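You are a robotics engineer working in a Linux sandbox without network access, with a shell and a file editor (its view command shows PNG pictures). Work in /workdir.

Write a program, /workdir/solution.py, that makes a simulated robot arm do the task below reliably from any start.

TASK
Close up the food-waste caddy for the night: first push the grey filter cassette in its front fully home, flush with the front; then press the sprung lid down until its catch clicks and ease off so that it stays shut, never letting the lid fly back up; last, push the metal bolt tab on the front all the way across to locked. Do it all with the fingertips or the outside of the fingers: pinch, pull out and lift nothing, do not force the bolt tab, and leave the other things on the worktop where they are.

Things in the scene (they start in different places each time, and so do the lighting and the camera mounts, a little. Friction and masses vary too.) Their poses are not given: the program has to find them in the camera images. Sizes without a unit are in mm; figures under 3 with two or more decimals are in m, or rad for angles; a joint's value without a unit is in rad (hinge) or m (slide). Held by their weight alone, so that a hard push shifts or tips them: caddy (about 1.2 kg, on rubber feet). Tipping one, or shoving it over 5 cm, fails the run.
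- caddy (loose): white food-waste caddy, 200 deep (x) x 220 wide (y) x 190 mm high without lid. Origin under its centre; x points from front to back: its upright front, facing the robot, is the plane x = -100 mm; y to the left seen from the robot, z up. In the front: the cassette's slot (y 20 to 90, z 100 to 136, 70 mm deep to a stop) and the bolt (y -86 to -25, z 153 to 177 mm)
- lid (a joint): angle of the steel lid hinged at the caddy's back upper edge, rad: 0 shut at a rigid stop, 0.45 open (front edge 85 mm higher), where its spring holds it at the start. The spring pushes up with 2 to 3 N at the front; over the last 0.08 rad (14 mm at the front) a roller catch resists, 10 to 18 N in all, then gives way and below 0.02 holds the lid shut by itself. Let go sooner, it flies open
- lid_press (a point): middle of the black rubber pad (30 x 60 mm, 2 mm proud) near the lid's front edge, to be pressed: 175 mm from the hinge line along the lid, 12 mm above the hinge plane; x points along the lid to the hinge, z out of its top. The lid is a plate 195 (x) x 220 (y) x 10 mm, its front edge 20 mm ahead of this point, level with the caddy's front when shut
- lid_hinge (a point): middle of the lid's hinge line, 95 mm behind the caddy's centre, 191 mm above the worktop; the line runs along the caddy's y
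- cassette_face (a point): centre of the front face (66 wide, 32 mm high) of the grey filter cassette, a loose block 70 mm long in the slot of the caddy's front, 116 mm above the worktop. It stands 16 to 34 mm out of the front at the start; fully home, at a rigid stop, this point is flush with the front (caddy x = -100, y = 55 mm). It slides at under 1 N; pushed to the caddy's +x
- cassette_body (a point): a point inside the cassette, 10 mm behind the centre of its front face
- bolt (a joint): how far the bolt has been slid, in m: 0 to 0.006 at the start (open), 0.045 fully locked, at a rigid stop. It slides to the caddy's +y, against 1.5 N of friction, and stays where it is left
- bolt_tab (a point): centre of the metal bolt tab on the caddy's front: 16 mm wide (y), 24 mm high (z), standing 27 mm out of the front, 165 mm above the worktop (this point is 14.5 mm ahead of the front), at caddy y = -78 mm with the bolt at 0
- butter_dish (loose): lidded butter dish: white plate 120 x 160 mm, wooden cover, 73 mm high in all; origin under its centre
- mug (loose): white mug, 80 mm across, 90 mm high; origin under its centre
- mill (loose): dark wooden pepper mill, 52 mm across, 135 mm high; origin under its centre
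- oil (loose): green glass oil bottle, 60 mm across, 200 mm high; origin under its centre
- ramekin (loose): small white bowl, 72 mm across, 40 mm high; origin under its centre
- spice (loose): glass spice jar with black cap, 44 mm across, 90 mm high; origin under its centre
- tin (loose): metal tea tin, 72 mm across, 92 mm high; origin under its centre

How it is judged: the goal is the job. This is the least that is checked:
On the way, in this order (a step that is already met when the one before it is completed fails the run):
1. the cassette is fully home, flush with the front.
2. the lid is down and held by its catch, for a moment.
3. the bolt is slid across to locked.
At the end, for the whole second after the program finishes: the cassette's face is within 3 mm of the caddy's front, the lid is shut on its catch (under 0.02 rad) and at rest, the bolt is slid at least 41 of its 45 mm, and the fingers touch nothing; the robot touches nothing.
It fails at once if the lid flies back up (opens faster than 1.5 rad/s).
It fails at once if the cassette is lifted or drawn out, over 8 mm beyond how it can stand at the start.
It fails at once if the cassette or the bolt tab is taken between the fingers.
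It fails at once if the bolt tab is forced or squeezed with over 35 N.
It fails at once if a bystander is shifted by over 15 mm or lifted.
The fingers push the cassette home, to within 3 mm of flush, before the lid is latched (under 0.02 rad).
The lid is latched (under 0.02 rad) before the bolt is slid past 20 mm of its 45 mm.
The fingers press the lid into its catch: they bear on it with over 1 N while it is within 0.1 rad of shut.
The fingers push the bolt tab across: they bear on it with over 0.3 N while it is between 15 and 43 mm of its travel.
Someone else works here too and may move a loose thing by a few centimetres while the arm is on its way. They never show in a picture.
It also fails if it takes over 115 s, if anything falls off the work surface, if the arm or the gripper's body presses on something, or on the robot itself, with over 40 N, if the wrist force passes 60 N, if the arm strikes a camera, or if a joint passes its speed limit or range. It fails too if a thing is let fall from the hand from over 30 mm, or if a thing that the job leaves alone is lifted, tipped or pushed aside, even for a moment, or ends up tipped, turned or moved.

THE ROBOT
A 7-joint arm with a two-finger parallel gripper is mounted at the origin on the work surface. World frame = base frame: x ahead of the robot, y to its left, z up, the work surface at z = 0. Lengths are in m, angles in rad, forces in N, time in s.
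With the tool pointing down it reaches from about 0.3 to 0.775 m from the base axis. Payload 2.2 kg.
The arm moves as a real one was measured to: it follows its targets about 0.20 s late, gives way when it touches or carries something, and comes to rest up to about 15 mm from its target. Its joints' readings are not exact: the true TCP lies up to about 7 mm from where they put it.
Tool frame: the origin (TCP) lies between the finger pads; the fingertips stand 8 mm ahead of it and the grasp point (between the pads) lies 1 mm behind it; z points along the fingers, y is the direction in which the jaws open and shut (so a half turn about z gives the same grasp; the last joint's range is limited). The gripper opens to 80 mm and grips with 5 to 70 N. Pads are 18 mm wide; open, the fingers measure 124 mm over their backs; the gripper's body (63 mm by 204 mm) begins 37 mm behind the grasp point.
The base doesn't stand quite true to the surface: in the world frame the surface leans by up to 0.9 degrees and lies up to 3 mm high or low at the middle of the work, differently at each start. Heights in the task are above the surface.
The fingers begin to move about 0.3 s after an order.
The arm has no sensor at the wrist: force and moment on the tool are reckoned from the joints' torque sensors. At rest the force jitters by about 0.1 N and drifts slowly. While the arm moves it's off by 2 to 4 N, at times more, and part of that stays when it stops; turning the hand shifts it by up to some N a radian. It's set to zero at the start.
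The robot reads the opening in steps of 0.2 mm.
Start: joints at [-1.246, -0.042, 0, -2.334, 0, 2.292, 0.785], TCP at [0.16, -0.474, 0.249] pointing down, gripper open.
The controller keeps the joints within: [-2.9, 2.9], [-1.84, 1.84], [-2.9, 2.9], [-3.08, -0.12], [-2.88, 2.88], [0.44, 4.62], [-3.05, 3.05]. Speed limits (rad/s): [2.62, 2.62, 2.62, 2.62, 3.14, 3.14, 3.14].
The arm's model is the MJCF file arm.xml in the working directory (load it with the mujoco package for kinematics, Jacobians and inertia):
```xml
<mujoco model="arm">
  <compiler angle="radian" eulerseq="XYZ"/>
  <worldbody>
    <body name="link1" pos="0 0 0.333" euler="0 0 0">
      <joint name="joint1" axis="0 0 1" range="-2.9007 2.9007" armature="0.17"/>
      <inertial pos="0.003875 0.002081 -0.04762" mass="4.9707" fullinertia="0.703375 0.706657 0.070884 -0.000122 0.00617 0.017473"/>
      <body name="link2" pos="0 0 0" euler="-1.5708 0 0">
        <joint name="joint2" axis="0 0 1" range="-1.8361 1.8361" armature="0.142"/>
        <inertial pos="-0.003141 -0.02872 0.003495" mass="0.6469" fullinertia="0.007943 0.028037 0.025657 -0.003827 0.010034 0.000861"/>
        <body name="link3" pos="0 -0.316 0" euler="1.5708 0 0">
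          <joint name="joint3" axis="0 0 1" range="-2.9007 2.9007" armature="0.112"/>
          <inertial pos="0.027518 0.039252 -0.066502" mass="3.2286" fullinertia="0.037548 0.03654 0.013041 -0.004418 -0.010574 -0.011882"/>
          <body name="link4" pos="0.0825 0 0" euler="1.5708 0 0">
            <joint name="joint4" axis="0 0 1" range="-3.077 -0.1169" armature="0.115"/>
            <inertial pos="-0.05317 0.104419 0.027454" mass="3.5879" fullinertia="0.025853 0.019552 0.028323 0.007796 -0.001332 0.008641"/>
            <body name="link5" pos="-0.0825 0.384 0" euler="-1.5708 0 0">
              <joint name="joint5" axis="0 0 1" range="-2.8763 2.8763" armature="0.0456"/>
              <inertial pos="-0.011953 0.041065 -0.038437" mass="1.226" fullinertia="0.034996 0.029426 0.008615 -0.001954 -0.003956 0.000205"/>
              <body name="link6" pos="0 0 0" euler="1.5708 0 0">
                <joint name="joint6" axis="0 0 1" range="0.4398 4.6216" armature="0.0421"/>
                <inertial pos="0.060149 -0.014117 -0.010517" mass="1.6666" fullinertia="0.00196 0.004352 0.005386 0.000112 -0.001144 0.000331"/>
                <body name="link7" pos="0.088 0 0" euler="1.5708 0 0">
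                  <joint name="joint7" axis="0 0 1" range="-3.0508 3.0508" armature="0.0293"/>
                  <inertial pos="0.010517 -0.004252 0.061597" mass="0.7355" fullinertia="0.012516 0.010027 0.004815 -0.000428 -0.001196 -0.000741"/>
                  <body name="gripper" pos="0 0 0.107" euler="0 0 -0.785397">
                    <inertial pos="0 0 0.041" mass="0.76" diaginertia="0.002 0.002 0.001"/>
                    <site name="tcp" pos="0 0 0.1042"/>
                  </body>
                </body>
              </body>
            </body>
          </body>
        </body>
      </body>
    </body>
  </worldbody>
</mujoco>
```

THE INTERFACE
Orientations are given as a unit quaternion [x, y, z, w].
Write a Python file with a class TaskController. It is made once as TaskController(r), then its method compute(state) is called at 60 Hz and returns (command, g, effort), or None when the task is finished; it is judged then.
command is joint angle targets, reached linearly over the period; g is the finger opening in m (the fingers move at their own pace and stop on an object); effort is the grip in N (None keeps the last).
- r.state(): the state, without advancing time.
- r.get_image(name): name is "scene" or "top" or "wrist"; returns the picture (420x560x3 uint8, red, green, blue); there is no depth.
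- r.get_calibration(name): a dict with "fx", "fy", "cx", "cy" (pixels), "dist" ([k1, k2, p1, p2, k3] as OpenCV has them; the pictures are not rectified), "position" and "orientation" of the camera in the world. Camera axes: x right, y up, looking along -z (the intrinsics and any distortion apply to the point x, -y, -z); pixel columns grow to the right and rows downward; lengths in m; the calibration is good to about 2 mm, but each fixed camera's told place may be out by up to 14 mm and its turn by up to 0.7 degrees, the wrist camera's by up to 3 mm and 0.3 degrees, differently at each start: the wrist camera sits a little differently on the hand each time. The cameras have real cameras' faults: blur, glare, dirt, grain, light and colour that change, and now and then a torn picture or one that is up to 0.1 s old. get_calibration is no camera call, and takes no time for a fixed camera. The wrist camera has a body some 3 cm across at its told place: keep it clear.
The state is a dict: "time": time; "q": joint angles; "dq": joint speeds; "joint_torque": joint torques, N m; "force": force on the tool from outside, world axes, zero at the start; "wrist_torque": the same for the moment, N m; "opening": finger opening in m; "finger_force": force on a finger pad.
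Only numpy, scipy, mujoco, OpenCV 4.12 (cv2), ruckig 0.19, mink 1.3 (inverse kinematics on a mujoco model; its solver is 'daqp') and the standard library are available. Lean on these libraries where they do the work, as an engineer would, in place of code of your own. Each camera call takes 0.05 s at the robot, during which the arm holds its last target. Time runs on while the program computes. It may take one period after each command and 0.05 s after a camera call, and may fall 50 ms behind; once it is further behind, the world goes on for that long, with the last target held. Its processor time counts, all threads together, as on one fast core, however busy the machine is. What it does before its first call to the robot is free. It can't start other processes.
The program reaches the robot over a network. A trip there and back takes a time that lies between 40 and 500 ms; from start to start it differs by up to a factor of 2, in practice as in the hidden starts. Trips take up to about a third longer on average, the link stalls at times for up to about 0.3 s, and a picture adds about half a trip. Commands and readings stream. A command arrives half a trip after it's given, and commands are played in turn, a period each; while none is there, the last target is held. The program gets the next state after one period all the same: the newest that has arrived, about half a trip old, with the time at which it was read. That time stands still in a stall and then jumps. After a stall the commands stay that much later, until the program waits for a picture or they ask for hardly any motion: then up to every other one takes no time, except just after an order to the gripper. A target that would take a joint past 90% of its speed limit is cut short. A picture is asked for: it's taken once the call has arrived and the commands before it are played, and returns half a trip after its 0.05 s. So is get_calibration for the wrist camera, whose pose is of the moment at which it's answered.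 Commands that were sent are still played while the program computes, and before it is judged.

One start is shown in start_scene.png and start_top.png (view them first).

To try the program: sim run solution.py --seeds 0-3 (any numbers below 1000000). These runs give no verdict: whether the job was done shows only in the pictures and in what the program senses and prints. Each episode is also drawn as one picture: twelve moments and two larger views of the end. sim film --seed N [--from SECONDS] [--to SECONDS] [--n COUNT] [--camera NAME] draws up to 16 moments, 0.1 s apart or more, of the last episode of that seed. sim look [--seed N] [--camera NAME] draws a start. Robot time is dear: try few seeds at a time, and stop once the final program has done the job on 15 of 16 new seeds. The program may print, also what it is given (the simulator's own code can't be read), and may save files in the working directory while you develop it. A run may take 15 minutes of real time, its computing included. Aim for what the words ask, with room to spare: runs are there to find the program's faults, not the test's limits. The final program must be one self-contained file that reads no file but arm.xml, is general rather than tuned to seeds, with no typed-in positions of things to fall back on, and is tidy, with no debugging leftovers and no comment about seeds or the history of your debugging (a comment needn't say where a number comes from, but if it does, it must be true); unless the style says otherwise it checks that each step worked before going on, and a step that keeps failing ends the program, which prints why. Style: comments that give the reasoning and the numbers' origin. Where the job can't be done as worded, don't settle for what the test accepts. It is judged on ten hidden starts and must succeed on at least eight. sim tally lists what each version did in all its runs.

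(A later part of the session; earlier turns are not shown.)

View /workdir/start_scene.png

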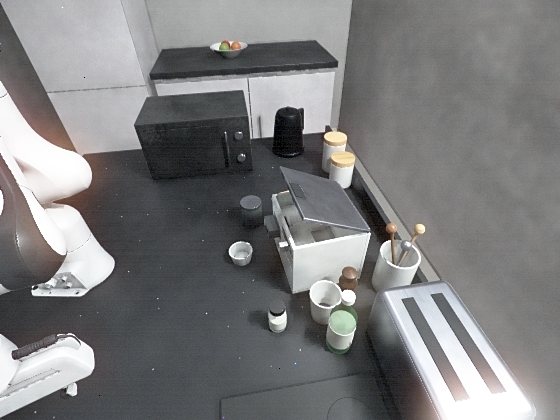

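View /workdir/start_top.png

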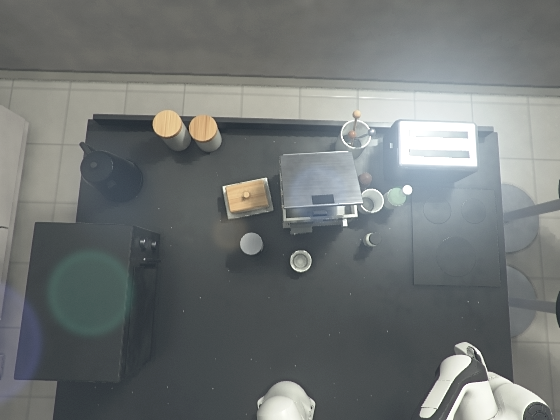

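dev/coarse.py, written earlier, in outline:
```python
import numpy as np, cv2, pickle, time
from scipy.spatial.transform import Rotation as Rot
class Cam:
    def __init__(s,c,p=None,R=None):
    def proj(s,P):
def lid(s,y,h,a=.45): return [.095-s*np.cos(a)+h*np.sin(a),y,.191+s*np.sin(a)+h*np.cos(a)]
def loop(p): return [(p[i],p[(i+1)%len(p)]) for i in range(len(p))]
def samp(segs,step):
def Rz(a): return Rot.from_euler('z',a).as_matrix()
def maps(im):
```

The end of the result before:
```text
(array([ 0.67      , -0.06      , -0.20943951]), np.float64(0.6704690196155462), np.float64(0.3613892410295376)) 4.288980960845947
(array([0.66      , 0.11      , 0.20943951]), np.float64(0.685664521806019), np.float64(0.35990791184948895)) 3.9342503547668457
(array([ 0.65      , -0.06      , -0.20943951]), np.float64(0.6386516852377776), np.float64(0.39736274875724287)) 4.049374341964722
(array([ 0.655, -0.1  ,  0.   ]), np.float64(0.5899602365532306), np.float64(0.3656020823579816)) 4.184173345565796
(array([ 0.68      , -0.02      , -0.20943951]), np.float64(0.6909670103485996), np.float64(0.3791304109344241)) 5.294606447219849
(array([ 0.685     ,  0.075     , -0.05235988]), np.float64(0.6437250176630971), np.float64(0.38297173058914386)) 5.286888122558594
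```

```bash
cd /workdir; cat > dev/p1_tail.py <<'E'
import mujoco, mink, ruckig
DT=1/60
class TaskController:
    def __init__(s,r):
        s.m=mujoco.MjModel.from_xml_path('arm.xml');s.cfg=mink.Configuration(s.m);s.d=mujoco.MjData(s.m)
        s.task=mink.FrameTask('tcp','site',1.,.3);s.post=mink.PostureTask(s.m,[0,0,.02,0,0,0,0]);s.post.set_target(np.zeros(7))
        s.r=r;s.st=r.state();s.q=s.st['q'].copy();s.log=[];s.pics=[];s.g=s.run()
    def fk(s,q):
        s.d.qpos[:]=q;mujoco.mj_kinematics(s.m,s.d);return s.d.site_xpos[0].copy(),s.d.site_xmat[0].reshape(3,3).copy()
    def ik(s,p,R,q,n=3):
        s.cfg.update(q);s.task.set_target(mink.SE3.from_rotation_and_translation(mink.SO3.from_matrix(R),p))
        for _ in range(n): s.cfg.integrate_inplace(mink.solve_ik(s.cfg,[s.task,s.post],1.,'daqp',damping=1e-5),1.)
        return s.cfg.q.copy()
    def compute(s,st):
        s.st=st
        try: next(s.g)
        except StopIteration: return None
        s.log.append((st['time'],s.q.copy(),st['q'],st['force'],st['joint_torque'],st['opening'],st['wrist_torque']))
        return s.q.copy(),0.,20
    def line(s,p,R,T):
        p0,R0=s.fk(s.q);rv=Rot.from_matrix(R@R0.T).as_rotvec();n=int(T*60)
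        for i in range(1,n+1):
            t=i/n;t=t**3*(10-15*t+6*t*t);s.q=s.ik(p0+t*(p-p0),Rot.from_rotvec(rv*t).as_matrix()@R0,s.q);yield
    def wait(s,T):
        for _ in range(int(T*60)): yield
    def snap(s,tag):
        t=s.st['time'];im=s.r.get_image('wrist');c=s.r.get_calibration('wrist');st=s.r.state()
        s.pics.append((tag,im,c,st['q']));p,R=s.fk(st['q']);pc,Rc=s.fk(s.q)
        print(tag,'t',round(t,2),round(st['time'],2),'err',np.round((p-pc)*1e3,1),np.round(np.degrees(Rot.from_matrix(R@Rc.T).as_rotvec()),2),'F',np.round(st['force'],1),'q',np.round(st['q'],2),'he',np.round(R.T@(c['position']-p)*1e3,1),np.round(np.degrees(Rot.from_matrix(R.T@Rot.from_quat(c['orientation']).as_matrix()).as_rotvec()),2))
    def run(s):
        im=s.r.get_image('top');c=s.r.get_calibration('top');(x,y,yaw),a,b=search(im,Cam(c));print(x,y,yaw,a,b)
        top=(im,c,(x,y,yaw));s.snap('start')
        W=lambda v:np.array([x,y,0])+Rz(yaw)@np.array(v)
        T=lambda a:Rz(yaw)@Rot.from_euler('y',-np.radians(a)).as_matrix()@np.diag([1.,-1,-1])
        p0,R0=s.fk(s.q)
        yield from s.line(np.array([.34,-.34,.38]),Rz(-.7)@np.diag([1.,-1,-1]),2)
        for tag,v,a,t in [('v1',[-.18,-.02,.29],38,3),('v2',[-.175,0,.2],50,2),('cas',[-.17,.055,.13],56,2),('cas2',[-.155,.055,.13],56,1),('v2b',[-.175,0,.2],50,2),('bolt',[-.155,-.105,.175],50,2),('v1b',[-.18,-.02,.33],30,2),('lid',[-.06,0,.33],10,2)]:
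            yield from s.line(W(v),T(a),t);yield from s.wait(1.2);s.snap(tag)
            if tag=='cas2':
                yield from s.line(W([-.175,.055,.16]),T(a),1)
        import time as tm
        pickle.dump((top,s.pics,s.log),open(f'dev/p1_{x:.3f}_{y:.3f}.pkl','wb'))
E
(sed '/^if __name__/,$d' dev/coarse.py; cat dev/p1_tail.py) > dev/p1.py; sim run dev/p1.py --seeds 0-1; ls dev pics
```

```text
seed 0: ran (43.53 s, 1.03 s of it while the program computed)
  peaks (forces smoothed over 0.04 s; joint_speed as a share of its limit): {'wrist_N': 3.31, 'joint_speed': 0.84}
  printed:
    0.6699999999999999 -0.06 -0.20943951023931956 0.6703209512386651 0.3686734069095127
    start t 0.0 2.89 err [-0.  0. -0.] [ 0.  0. -0.] F [ 0.3 -0.3 -0.3] q [-1.25 -0.04  0.   -2.33  0.    2.29  0.79] he [ 83.8  19.5 -84.5] [115.18 115.14  22.55]
    v1 t 9.1 10.41 err [-5.4  1.7 -2.6] [-0.46  1.15  0.24] F [-5.  -2.6 -3.1] q [-0.18 -0.28  0.01 -2.74 -0.6   3.1   1.41] he [ 83.8  19.5 -84.5] [115.18 115.15  22.55]
    v2 t 13.61 14.91 err [-3.6 -0.9 -0.8] [-0.24  0.81  0.55] F [-3.5 -2.6 -2. ] q [ 0.19 -0.04 -0.31 -2.49 -2.21  2.98  3.02] he [ 83.8  19.5 -84.5] [115.18 115.15  22.55]
    cas t 18.11 19.44 err [-5.5 -2.7 -1.2] [ 0.1   1.01 -0.68] F [-5.  -4.2 -6. ] q [-1.27  0.63  1.25 -2.57 -2.56  2.3   3.06] he [ 83.8  19.5 -84.5] [115.18 115.14  22.55]
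    cas2 t 21.62 22.96 err [-5.1 -1.8  1.8] [-0.35  0.01 -0.99] F [-4.8 -0.6 -3.8] q [-1.23  0.63  1.22 -2.53 -2.56  2.3   3.06] he [ 83.8  19.5 -84.5] [115.18 115.14  22.55]
    v2b t 27.16 28.46 err [-1.   1.  -4.2] [-0.24 -0.68  0.47] F [-4.  -1.9 -5.4] q [-1.64  0.34  1.51 -2.53 -2.46  2.72  3.05] he [ 83.8  19.5 -84.5] [115.18 115.14  22.55]
    bolt t 31.66 32.97 err [-1.5  2.8 -1. ] [-1.    0.1  -1.14] F [-2.4 -0.6 -3.9] q [-1.66  0.43  1.28 -2.45 -2.68  2.8   3.05] he [ 83.8  19.5 -84.5] [115.18 115.14  22.55]
    v1b t 36.17 37.47 err [ 5.1 -2.5 -2.9] [-0.95  0.17 -0.27] F [-3.7 -1.4  0.2] q [-0.11 -0.34  0.01 -2.63 -0.21  2.8   1.08] he [ 83.8  19.5 -84.5] [115.18 115.14  22.55]
    lid t 40.67 41.98 err [-3.5 -3.1 -3.2] [-1.3  -0.52 -0.52] F [-6.9 -0.4 -1.4] q [-0.09  0.09  0.01 -2.   -0.06  2.28  0.97] he [ 83.8  19.5 -84.5] [115.18 115.15  22.55]
seed 1: ran (41.6 s, 1.12 s of it while the program computed)
  peaks (forces smoothed over 0.04 s; joint_speed as a share of its limit): {'wrist_N': 4.17, 'joint_speed': 0.88}
  printed:
    0.6499999999999999 0.135 0.15707963267948966 0.6790678809389735 0.3776450118106484
    start t 0.0 2.67 err [-0. -0.  0.] [ 0. -0. -0.] F [-0.3  0.3  0.1] q [-1.25 -0.04  0.   -2.33  0.    2.29  0.79] he [ 83.8  19.5 -84.5] [115.18 115.15  22.55]
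    v1 t 8.88 9.97 err [-5.1 -4.1 -2.9] [-0.7   0.85  0.24] F [-2.2  4.1  2.4] q [ 0.14 -0.31  0.01 -2.8  -0.12  3.14  0.89] he [ 83.8  19.5 -84.5] [115.18 115.15  22.55]
    v2 t 13.18 14.28 err [ 0.4 -0.6  0. ] [-1.27  0.61 -0.06] F [-1.6  5.5  2.2] q [ 1.55 -0.31 -1.44 -2.56 -2.5   2.82  3.03] he [ 83.8  19.5 -84.5] [115.18 115.15  22.55]
    cas t 17.48 18.59 err [-1.1 -0.6 -0.9] [-1.04  0.68 -0.04] F [-2.9  4.7  1.2] q [-1.06  0.65  1.27 -2.59 -2.67  2.36  3.03] he [ 83.8  19.4 -84.5] [115.18 115.14  22.55]
    cas2 t 20.79 21.88 err [-3.4 -3.3  0.9] [-1.18 -0.12 -0.47] F [-3.4  4.3  0.3] q [-1.03  0.65  1.24 -2.56 -2.67  2.36  3.03] he [ 83.8  19.5 -84.5] [115.18 115.14  22.55]
    v2b t 26.09 27.2 err [-1.   0.3 -3.8] [-0.46 -0.85  0.94] F [-0.9  6.5  0.4] q [-1.44  0.4   1.54 -2.55 -2.58  2.77  3.03] he [ 83.8  19.5 -84.5] [115.18 115.15  22.55]
    bolt t 30.4 31.49 err [-3.1 -1.  -0.3] [-1.19 -0.23 -0.96] F [-2.7  5.1  1.7] q [-1.42  0.48  1.28 -2.43 -2.79  2.87  3.03] he [ 83.8  19.5 -84.5] [115.18 115.15  22.55]
    v1b t 34.69 35.79 err [ 1.8 -0.7 -3.1] [-0.81  0.78  0.49] F [-0.7  6.   1.9] q [-1.81 -1.28  1.19 -2.22 -1.58  4.59  2.79] he [ 83.8  19.5 -84.5] [115.18 115.15  22.55]
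    lid t 38.99 40.09 err [ 1.9 -1.8 -6.3] [-0.61 -1.34  0.39] F [0.7 4.1 0.7] q [-2.13 -1.19  1.45 -1.6  -1.74  4.61  3.02] he [ 83.8  19.5 -84.5] [115.18 115.15  22.55]
seed 0 drawn, picture: /workdir/pics/film_3_0.png
seed 1 drawn, picture: /workdir/pics/film_3_1.png
2 run
dev:
coarse.py
p0.pkl
p0.py
p1.py
p1_0.650_0.135.pkl
p1_0.670_-0.060.pkl
p1_tail.py

pics:
film_3_0.png
film_3_1.png
look_1.png
look_10.png
look_11.png
look_12.png
look_13.png
look_2.png
look_3.png
look_4.png
look_5.png
look_6.png
look_7.png
look_8.png
look_9.png
```

```bash
cd /workdir; python -c "
import pickle,cv2,numpy as np,glob
for k,f in enumerate(sorted(glob.glob('dev/p1_0*.pkl'))):
  top,pics,log=pickle.load(open(f,'rb'))
  im=[p[1][...,::-1] for p in pics]
  cv2.imwrite(f'/tmp/w{k}.png',np.vstack([np.hstack(im[i:i+3]) for i in (0,3,6)]))
"; python -c "import matplotlib; print(matplotlib.__version__)"
```

View /tmp/w0.png

View /tmp/w1.png

View /workdir/pics/film_3_0.png

```text
Traceback (most recent call last):
  File "<string>", line 1, in <module>
    import matplotlib; print(matplotlib.__version__)
    ^^^^^^^^^^^^^^^^^
ModuleNotFoundError: No module named 'matplotlib'
```

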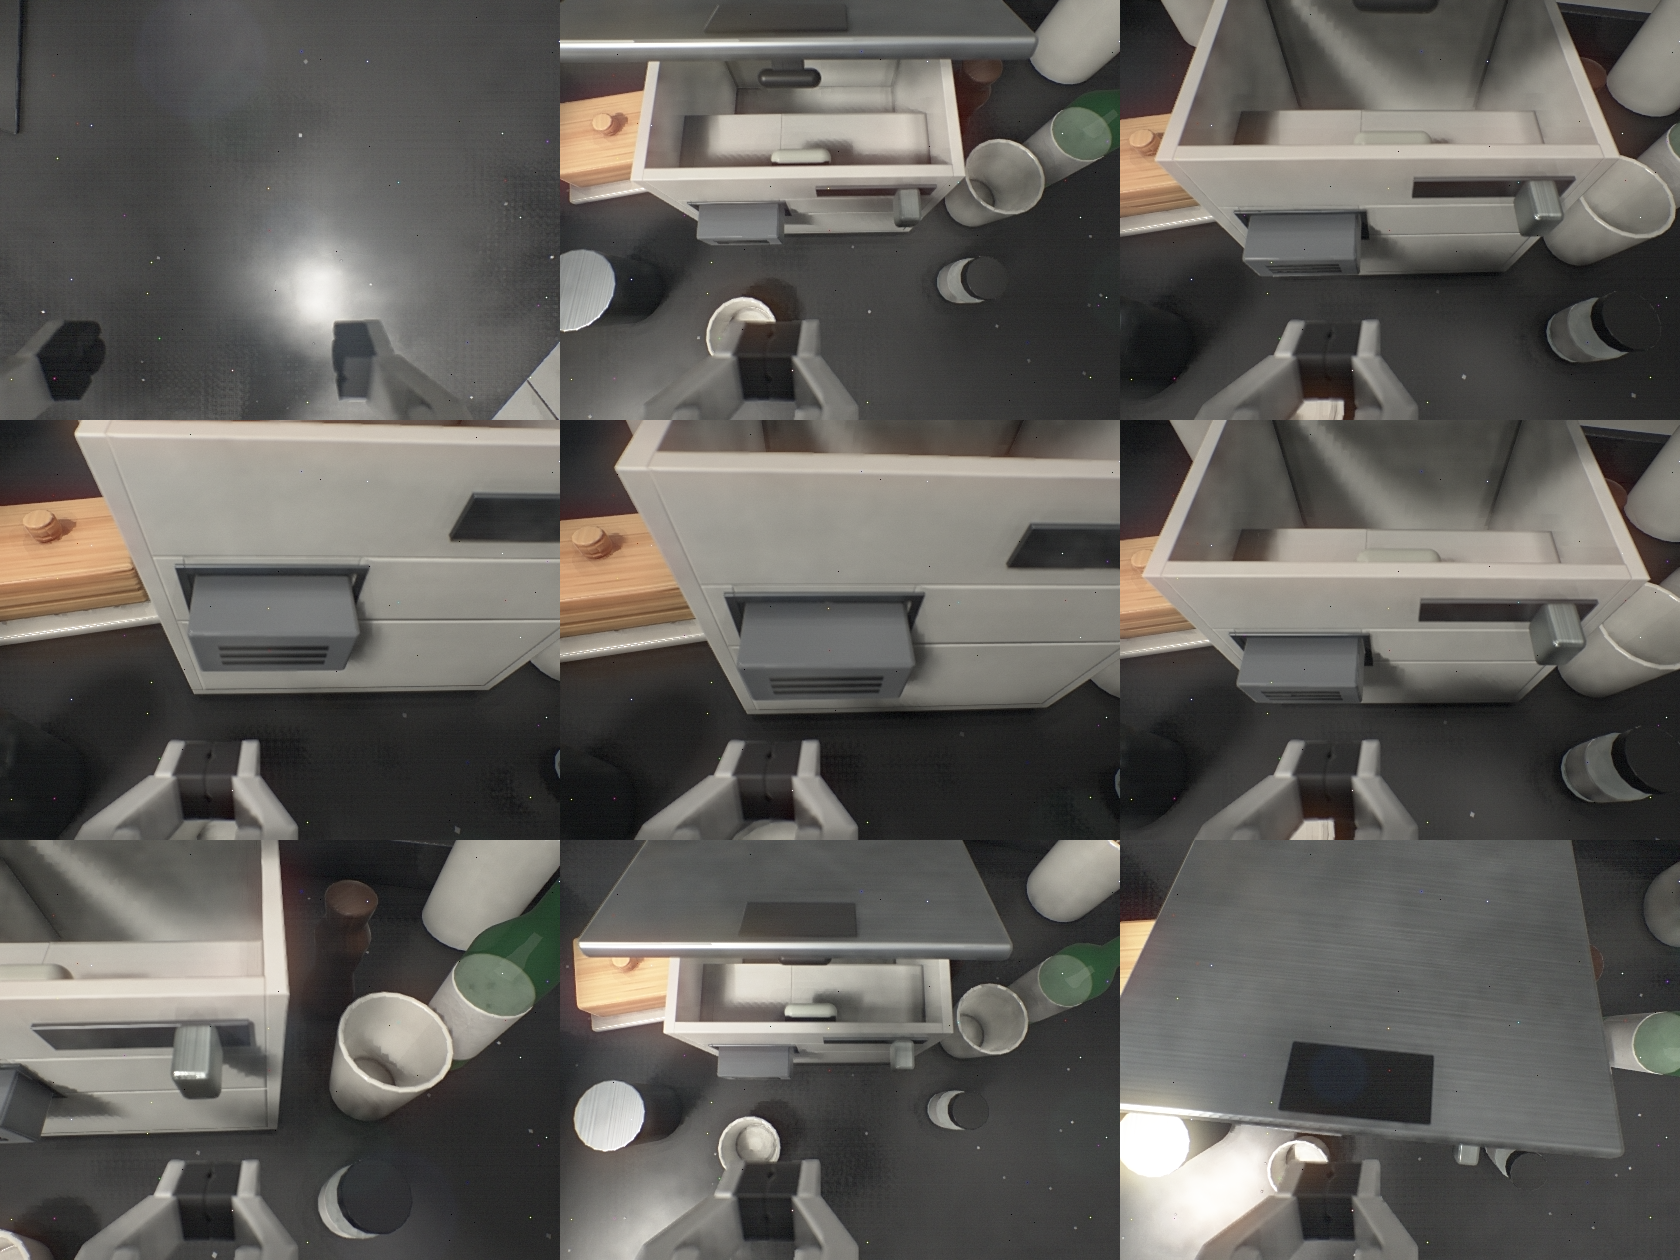

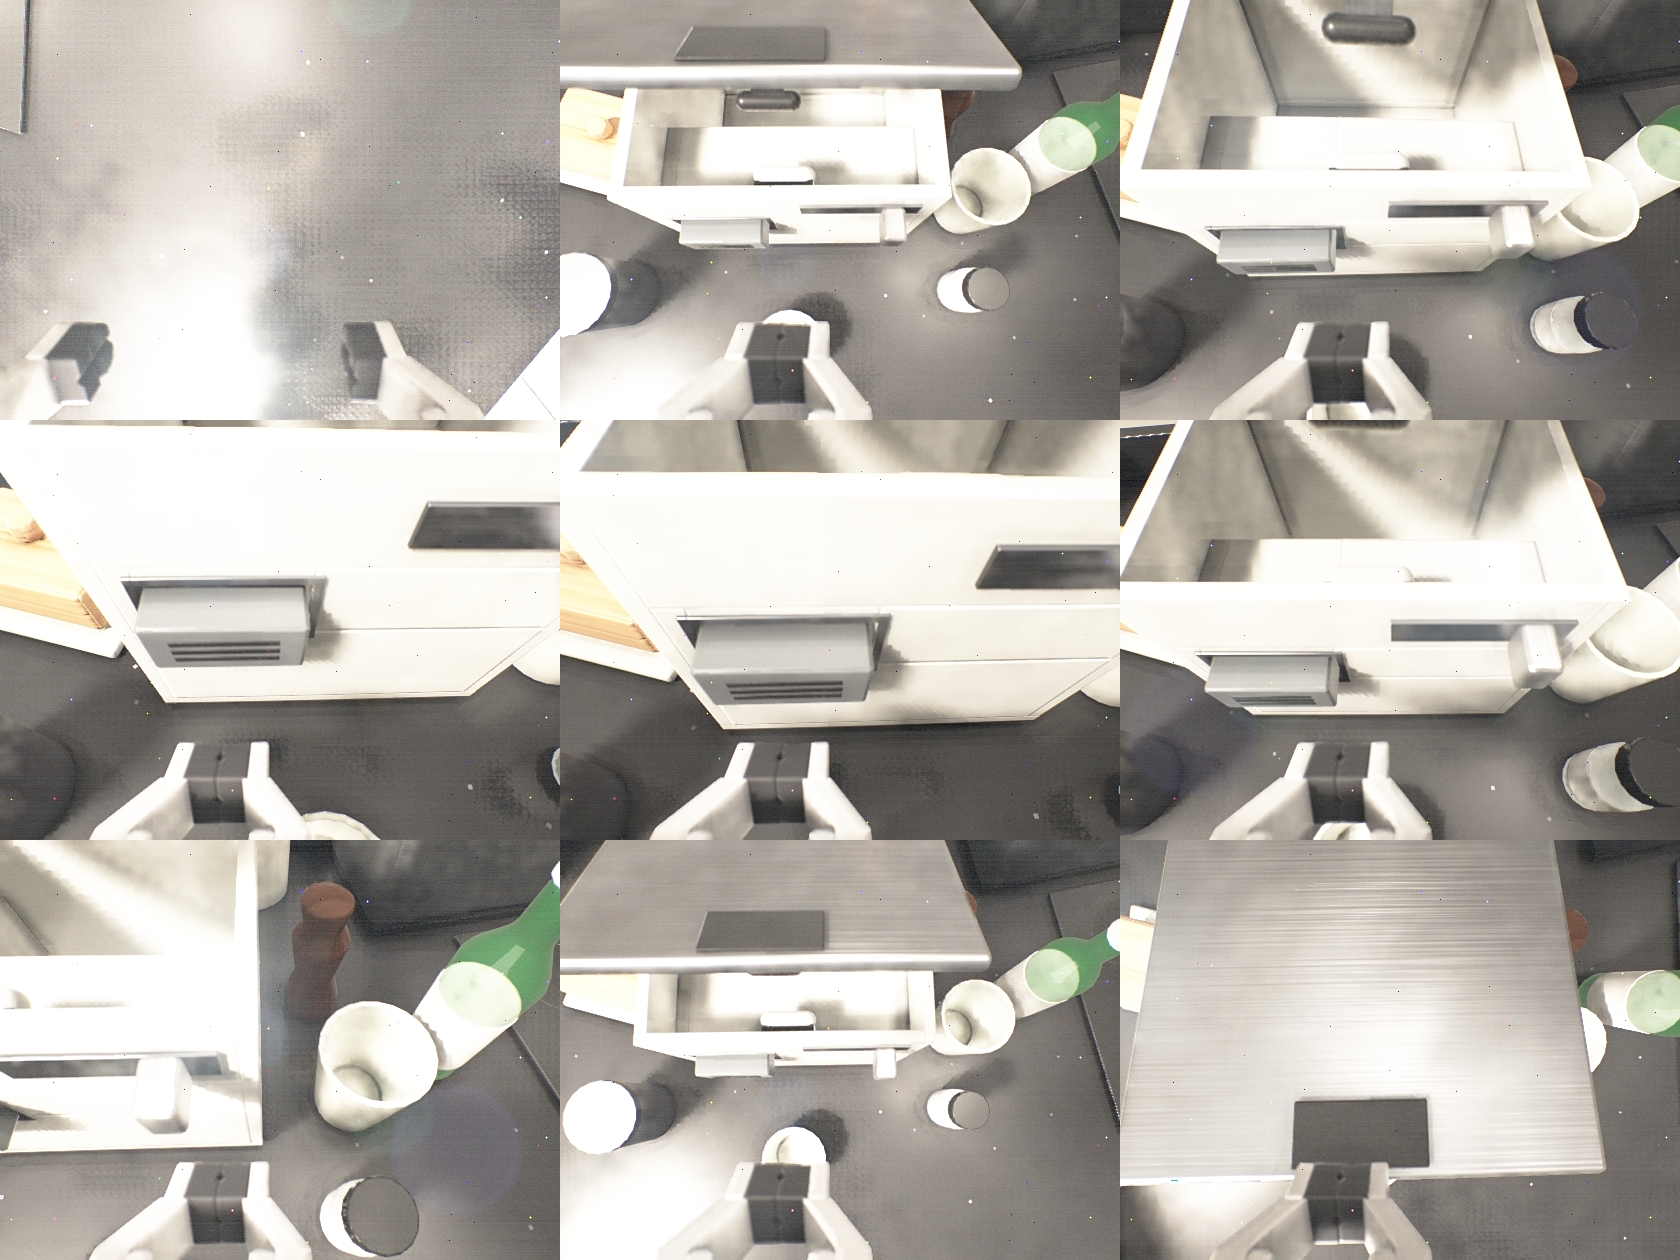

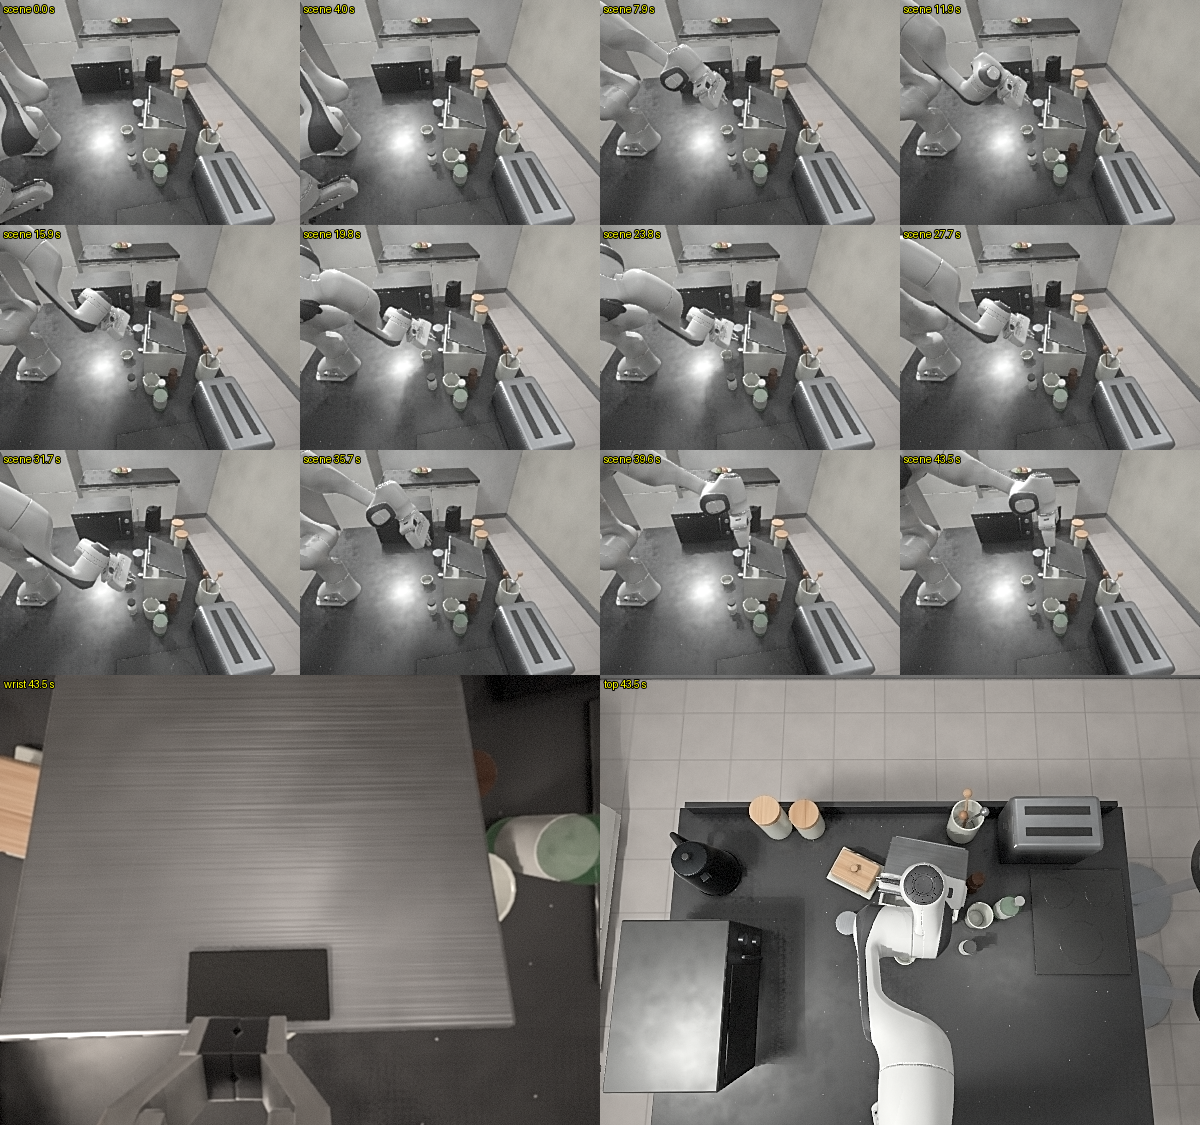

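```bash
cd /workdir; cat > dev/kin.py <<'E'
import numpy as np,mujoco,pickle,glob
from scipy.spatial.transform import Rotation as Rot
from scipy.optimize import least_squares
np.set_printoptions(precision=2,suppress=True,linewidth=170)
m=mujoco.MjModel.from_xml_path('arm.xml');d=mujoco.MjData(m)
def fk(q):
    d.qpos[:]=q;mujoco.mj_kinematics(m,d);return d.site_xpos[0].copy(),d.site_xmat[0].reshape(3,3).copy()
Rz=lambda a:Rot.from_euler('z',a).as_matrix()
if __name__=='__main__':
  top,pics,log=pickle.load(open('dev/p1_0.670_-0.060.pkl','rb'))
  for l in log[660:920:8]: print(round(l[0],2),fk(l[1])[0]*1e3,(fk(l[2])[0]-fk(l[1])[0])*1e3,l[3],l[5])
  for cx,cy,yaw in [(.62,0,.2),(.66,0,.2),(.72,0,.2),(.62,0,-.2),(.72,0,-.2)]:
    for tag,v,a in [('cas0',[-.175,.055,.118],58),('cas',[-.112,.055,.118],58),('bolt0',[-.16,-.11,.165],58),('bolt',[-.12,-.11,.165],58),('bolt',[-.12,-.11,.165],65),('lid',[-.06,0,.32],0),('lid',[-.08,0,.2],0),('v',[-.18,0,.3],35)]:
        p=np.array([cx,cy,0])+Rz(yaw)@v;R=Rz(yaw)@Rot.from_euler('y',-np.radians(a)).as_matrix()@np.diag([1.,-1,-1])
        def f(q):
            P,Q=fk(q);return np.r_[(P-p)*10,Rot.from_matrix(Q@R.T).as_rotvec(),.01*q[2],.01*q[4]]
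        q=least_squares(f,[0,.2,0,-2.6,0,3.7 if a>45 else 2.6,.785]).x
        print(cx,yaw,tag,a,q,'wrist',d.xpos[5])
E
python dev/kin.py
```

```text
16.51 [515.87  26.63 132.75] [-11.69 -18.25  59.84] [-2.85 -1.45 -2.58] 0.000504
16.64 [516.32  28.29 129.72] [-15.36 -18.33  40.82] [-3.03 -1.03 -1.71] 0.000504
16.77 [516.5   28.96 128.51] [-26.28 -15.41  10.68] [-2.55 -3.96 -4.39] 0.000504
16.91 [516.52  29.04 128.35] [-26.83  -6.95   0.13] [-5.94 -2.87 -6.15] 0.000504
17.04 [516.52  29.04 128.35] [-15.51 -11.16   4.4 ] [-4.17 -0.82 -2.8 ] 0.000504
17.18 [516.52  29.04 128.35] [ -8.7  -11.46   3.09] [-4.36 -2.55 -4.51] 0.000504
17.31 [516.52  29.04 128.35] [-6.6  -7.15  0.83] [-4.79 -2.94 -3.4 ] 0.000504
17.45 [516.52  29.04 128.35] [-5.74 -4.07 -0.48] [-4.86 -5.4  -4.35] 0.000504
17.58 [516.52  29.04 128.35] [-5.56 -2.96 -1.03] [-4.66 -4.68 -6.  ] 0.000504
17.7 [516.52  29.04 128.35] [-5.54 -2.75 -1.16] [-5.2  -4.3  -6.07] 0.000504
17.84 [516.52  29.04 128.35] [-5.53 -2.75 -1.16] [-5.27 -3.99 -6.01] 0.000504
17.96 [516.52  29.04 128.35] [-5.53 -2.74 -1.16] [-5.17 -4.12 -6.04] 0.000504
18.11 [517.89  28.94 126.75] [-6.89 -2.64  0.45] [-5.06 -4.06 -5.91] 0.000504
19.57 [518.24  28.86 126.8 ] [-7.25 -2.57  0.39] [-4.84 -4.09 -5.91] 0.000504
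19.71 [519.78  28.51 127.01] [-8.78 -2.22  0.19] [-4.89 -4.05 -5.77] 0.000504
19.84 [522.51  27.9  127.39] [-11.51  -1.6   -0.2 ] [-4.82 -4.01 -5.81] 0.000504
19.98 [525.79  27.15 127.85] [-14.8   -0.85  -0.65] [-4.86 -4.08 -5.71] 0.000504
20.09 [528.74  26.49 128.26] [-17.57   0.01  -0.95] [-4.27 -3.04 -5.61] 0.000504
20.23 [530.6   26.07 128.52] [-18.59   1.4   -0.65] [-4.48 -3.63 -5.29] 0.000504
20.38 [531.2   25.93 128.6 ] [-17.91   1.74  -0.24] [-4.41 -4.23 -4.87] 0.000504
20.49 [531.22  25.93 128.6 ] [-16.07   1.08   0.07] [-2.92 -2.36 -5.28] 0.000504
20.64 [531.22  25.93 128.6 ] [-12.62  -0.06   0.6 ] [-3.07 -1.71 -5.77] 0.000504
20.77 [531.22  25.93 128.6 ] [-9.52 -0.85  1.11] [-4.78 -0.62 -3.51] 0.000504
20.91 [531.22  25.93 128.6 ] [-6.72 -1.42  1.58] [-5.56 -1.63 -5.85] 0.000504
21.04 [531.22  25.93 128.6 ] [-5.37 -1.63  1.81] [-4.78 -1.41 -4.61] 0.000504
21.18 [531.22  25.93 128.6 ] [-5.07 -1.71  1.84] [-5.06 -1.28 -4.05] 0.000504
21.31 [531.22  25.93 128.6 ] [-5.08 -1.79  1.79] [-5.22 -0.94 -3.96] 0.000504
21.44 [531.22  25.93 128.6 ] [-5.09 -1.79  1.78] [-4.98 -0.81 -3.62] 0.000504
21.57 [531.22  25.93 128.6 ] [-5.09 -1.8   1.78] [-4.9  -0.83 -3.74] 0.000504
23.02 [532.51  25.86 127.4 ] [-6.38 -1.73  2.97] [-4.78 -0.69 -3.73] 0.000504
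23.16 [531.15  26.14 129.45] [-5.02 -2.02  0.93] [-4.85 -0.73 -3.74] 0.000504
23.29 [527.8   26.84 134.47] [-1.67 -2.72 -4.09] [-4.85 -0.63 -3.76] 0.000504
23.42 [523.04  27.85 141.63] [  3.09  -3.72 -11.25] [-4.85 -0.65 -3.78] 0.000504
0.62 0.2 cas0 58 [-0.12  0.6   0.03 -2.83 -0.25  4.43  0.68] wrist [ 0.21 -0.02  0.16]
0.62 0.2 cas 58 [-0.07  0.6   0.04 -2.67 -0.21  4.28  0.73] wrist [ 0.28 -0.01  0.16]
0.62 0.2 bolt0 58 [-0.71  0.46  0.09 -2.61 -0.85  4.08  0.82] wrist [ 0.26 -0.19  0.2 ]
0.62 0.2 bolt 58 [-0.67  0.5   0.12 -2.52 -0.8   4.02  0.85] wrist [ 0.3  -0.18  0.2 ]
0.62 0.2 bolt 65 [-0.57  0.58  0.03 -2.49 -0.77  4.21  0.82] wrist [ 0.3  -0.18  0.17]
0.62 0.2 lid 0 [-0.02  0.05 -0.   -2.03 -0.    2.08  0.56] wrist [ 0.47 -0.01  0.53]
0.62 0.2 lid 0 [-0.03  0.15 -0.   -2.23 -0.    2.38  0.56] wrist [ 0.45 -0.01  0.41]
0.62 0.2 v 35 [ 0.21 -0.48 -0.31 -2.85  0.19  2.97  0.29] wrist [ 0.25 -0.03  0.43]
0.66 0.2 cas0 58 [-0.12  0.6   0.04 -2.73 -0.25  4.33  0.71] wrist [ 0.26 -0.02  0.16]
0.66 0.2 cas 58 [-0.08  0.62  0.05 -2.56 -0.22  4.19  0.74] wrist [ 0.32 -0.01  0.16]
0.66 0.2 bolt0 58 [-0.68  0.5   0.12 -2.5  -0.83  4.01  0.86] wrist [ 0.31 -0.19  0.2 ]
0.66 0.2 bolt 58 [-0.65  0.54  0.15 -2.4  -0.79  3.95  0.89] wrist [ 0.35 -0.19  0.2 ]
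0.66 0.2 bolt 65 [-0.54  0.62  0.04 -2.37 -0.75  4.15  0.88] wrist [ 0.34 -0.18  0.17]
0.66 0.2 lid 0 [-0.02  0.17 -0.   -1.87 -0.    2.04  0.57] wrist [ 0.51 -0.01  0.53]
0.66 0.2 lid 0 [-0.03  0.26 -0.   -2.08 -0.    2.34  0.56] wrist [ 0.49 -0.01  0.41]
0.66 0.2 v 35 [ 0.29 -0.35 -0.36 -2.73  0.28  2.99  0.23] wrist [ 0.3  -0.03  0.43]
0.72 0.2 cas0 58 [-0.13  0.62  0.05 -2.57 -0.26  4.19  0.74] wrist [ 0.32 -0.02  0.16]
0.72 0.2 cas 58 [-0.1   0.67  0.07 -2.38 -0.24  4.05  0.76] wrist [ 0.38 -0.01  0.16]
0.72 0.2 bolt0 58 [-0.67  0.58  0.17 -2.32 -0.82  3.91  0.92] wrist [ 0.37 -0.2   0.2 ]
0.72 0.2 bolt 58 [-0.68  0.64  0.25 -2.21 -0.79  3.83  0.91] wrist [ 0.41 -0.19  0.2 ]
0.72 0.2 bolt 65 [-0.5   0.69  0.06 -2.18 -0.75  4.05  0.96] wrist [ 0.4  -0.19  0.18]
0.72 0.2 lid 0 [-0.02  0.35 -0.   -1.61 -0.    1.96  0.57] wrist [ 0.57 -0.01  0.53]
0.72 0.2 lid 0 [-0.02  0.42 -0.   -1.83 -0.    2.25  0.56] wrist [ 0.55 -0.01  0.41]
0.72 0.2 v 35 [ 0.22 -0.15 -0.24 -2.52  0.55  2.95  0.04] wrist [ 0.36 -0.01  0.44]
0.62 -0.2 cas0 58 [ 0.57  0.6  -0.08 -2.71  0.62  4.26  0.94] wrist [0.24 0.12 0.16]
0.62 -0.2 cas 58 [ 0.48  0.62 -0.1  -2.56  0.55  4.15  0.87] wrist [0.3  0.11 0.16]
0.62 -0.2 bolt0 58 [-0.14  0.39 -0.01 -2.9   0.05  4.3   0.8 ] wrist [ 0.22 -0.03  0.2 ]
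0.62 -0.2 bolt 58 [-0.14  0.41 -0.01 -2.79  0.05  4.21  0.79] wrist [ 0.26 -0.04  0.2 ]
0.62 -0.2 bolt 65 [-0.15  0.52 -0.   -2.75  0.05  4.41  0.79] wrist [ 0.26 -0.04  0.17]
0.62 -0.2 lid 0 [ 0.02  0.05 -0.   -2.03 -0.    2.08  1.01] wrist [0.47 0.01 0.53]
0.62 -0.2 lid 0 [ 0.03  0.15 -0.   -2.23 -0.    2.38  1.01] wrist [0.45 0.01 0.41]
0.62 -0.2 v 35 [-0.21 -0.48  0.31 -2.85 -0.19  2.97  1.28] wrist [0.25 0.03 0.43]
0.72 -0.2 cas0 58 [ 0.5   0.66 -0.13 -2.43  0.59  4.06  0.82] wrist [0.34 0.13 0.16]
0.72 -0.2 cas 58 [ 0.47  0.72 -0.17 -2.25  0.55  3.95  0.79] wrist [0.4  0.12 0.16]
0.72 -0.2 bolt0 58 [-0.07  0.46 -0.03 -2.62  0.1   4.09  0.79] wrist [ 0.32 -0.03  0.2 ]
0.72 -0.2 bolt 58 [-0.08  0.5  -0.03 -2.49  0.1   4.01  0.79] wrist [ 0.36 -0.04  0.2 ]
0.72 -0.2 bolt 65 [-0.09  0.59 -0.02 -2.47  0.1   4.19  0.79] wrist [ 0.36 -0.04  0.17]
0.72 -0.2 lid 0 [ 0.02  0.35 -0.   -1.61 -0.    1.96  1.  ] wrist [0.57 0.01 0.53]
0.72 -0.2 lid 0 [ 0.02  0.42 -0.   -1.83 -0.    2.25  1.01] wrist [0.55 0.01 0.41]
0.72 -0.2 v 35 [-0.22 -0.15  0.24 -2.52 -0.55  2.95  1.53] wrist [0.36 0.01 0.44]
```

```bash
cd /workdir; cat > dev/rect.py <<'E'
import sys;sys.path.insert(0,'dev')
from coarse import *
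from scipy.optimize import least_squares
np.set_printoptions(precision=1,suppress=True,linewidth=170)
top,pics,log=pickle.load(open('dev/p1_0.650_0.135.pkl','rb'))
# hand-picked corners in the fifth/sixth views
tag,im,c,q=pics[5];cam=Cam(c)
cv2.imwrite('/tmp/a.png',cv2.resize(im[...,::-1],None,fx=3,fy=3,interpolation=cv2.INTER_CUBIC))
E
python dev/rect.py
```

View /tmp/a.png

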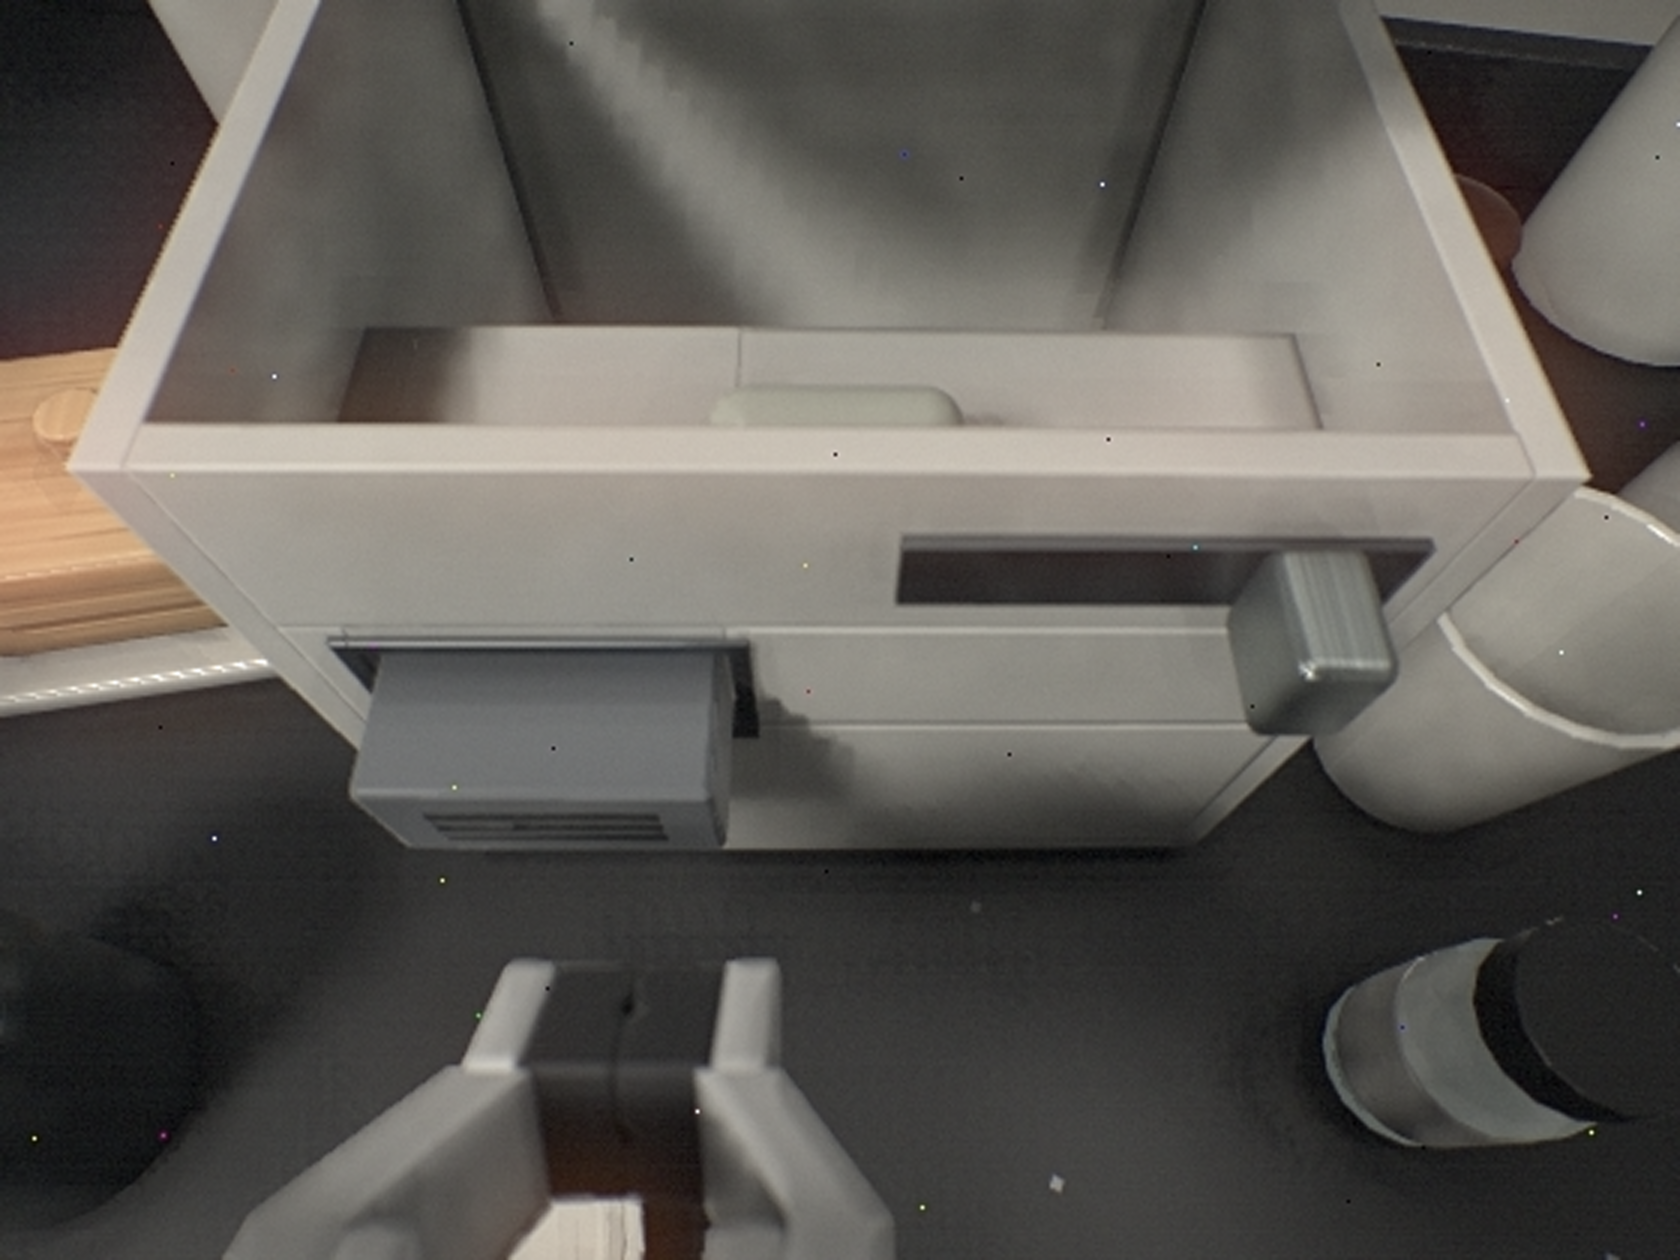

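```bash
cd /workdir; cat >> dev/rect.py <<'E'
U=(np.array([[66,470],[1591,480],[1193,847],[318,0],[1368,0]],float)+.5)/3-.5
def ray(uv):
    n=cv2.undistortPoints(np.array([[uv]],float),np.array([[c['fx'],0,c['cx']],[0,c['fy'],c['cy']],[0,0,1]]),c['dist'])[0,0]
    return cam.R@np.array([n[0],-n[1],-1])
px=lambda u,v:(np.array([u,v])+.5)/3-.5
def dl(P0,P1,uv):
    a,b=cam.proj(np.array([P0,P1]));t=(b-a)/np.linalg.norm(b-a);return t[0]*(uv-a)[1]-t[1]*(uv-a)[0]
def f(x):
    R=Rot.from_rotvec(x[3:6]).as_matrix();W=lambda v:x[:3]+R@v
    r=list((cam.proj(np.array([W([-.1,.11,.19]),W([-.1,-.11,.19]),W([-.1,-.11,x[6]])]))-U[:3]).ravel())
    r+=[dl(W([-.1,.11,.19]),W([0,.11,.19]),px(283,0)),dl(W([-.1,-.11,.19]),W([0,-.11,.19]),px(1370,0)),dl(W([-.1,.11,.19]),W([-.1,.11,.1]),px(358,750)),dl(W([-.1,0,x[6]]),W([-.1,-.11,x[6]]),px(730,849))]
    return np.r_[r,x[3]*30,x[4]*30]
s=least_squares(f,[.65,.135,0,0,0,.15,.003]);x=s.x;print(x*1e3,s.fun)
R=Rot.from_rotvec(x[3:6]).as_matrix();o=R.T@(cam.p-x[:3])
for n,u,v,ax,val in [('track',902,536,0,-.1),('track',1432,539,0,-.1),('track',897,604,0,-.101),('bez',329,638,0,-.1),('bez',750,642,0,-.1),('bez',759,738,0,-.101),('rim',146,422,2,.19),('rim',1517,434,2,.19),('seam',900,630,0,-.1),('seam',900,725,0,-.1),('cas',350,795,2,.132),('cas',712,797,2,.132),('casback',380,654,2,.132),('tab',1305,672,2,.177),('tab',1394,672,2,.177),('tabb',1283,552,2,.177),('shelf',365,326,1,.102),('shelf',1297,336,1,-.102),('gr',425,815,0,-.133),('gr',660,815,0,-.133),('gr',668,840,0,-.133),('casbot',724,847,0,-.133)]:
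    d=R.T@ray(px(u,v));print(n,(o+d*(val-o[ax])/d[ax])*1e3)
E
python dev/rect.py
```

```text
[656.4 123.5   3.2  12.2   8.9 184.5   9.8] [ 0.3 -0.1 -0.3  0.   0.3  0.2  0.4 -0.2 -0.2 -0.1  0.4  0.3]
track [-100.    -9.9  174.2]
track [-100.   -94.7  174.5]
track [-101.   -10.4  155. ]
bez [-100.    93.7  140.2]
bez [-100.    15.8  139.2]
bez [-101.    16.3   96.2]
rim [-91.1 101.7 190. ]
rim [ -91.4 -102.   190. ]
seam [-100.   -11.7  144. ]
seam [-100.   -14.8  101.2]
cas [-127.6   87.   132. ]
cas [-127.7   22.1  132. ]
casback [-99.   87.5 132. ]
tab [-125.1  -67.1  177. ]
tab [-125.1  -80.3  177. ]
tabb [-104.4  -68.5  177. ]
shelf [-25.  102.  144.4]
shelf [ -26. -102.  145.]
gr [-133.    70.7  137.2]
gr [-133.    30.2  137.7]
gr [-133.    30.6  123.6]
casbot [-133.    20.7  119.3]
```

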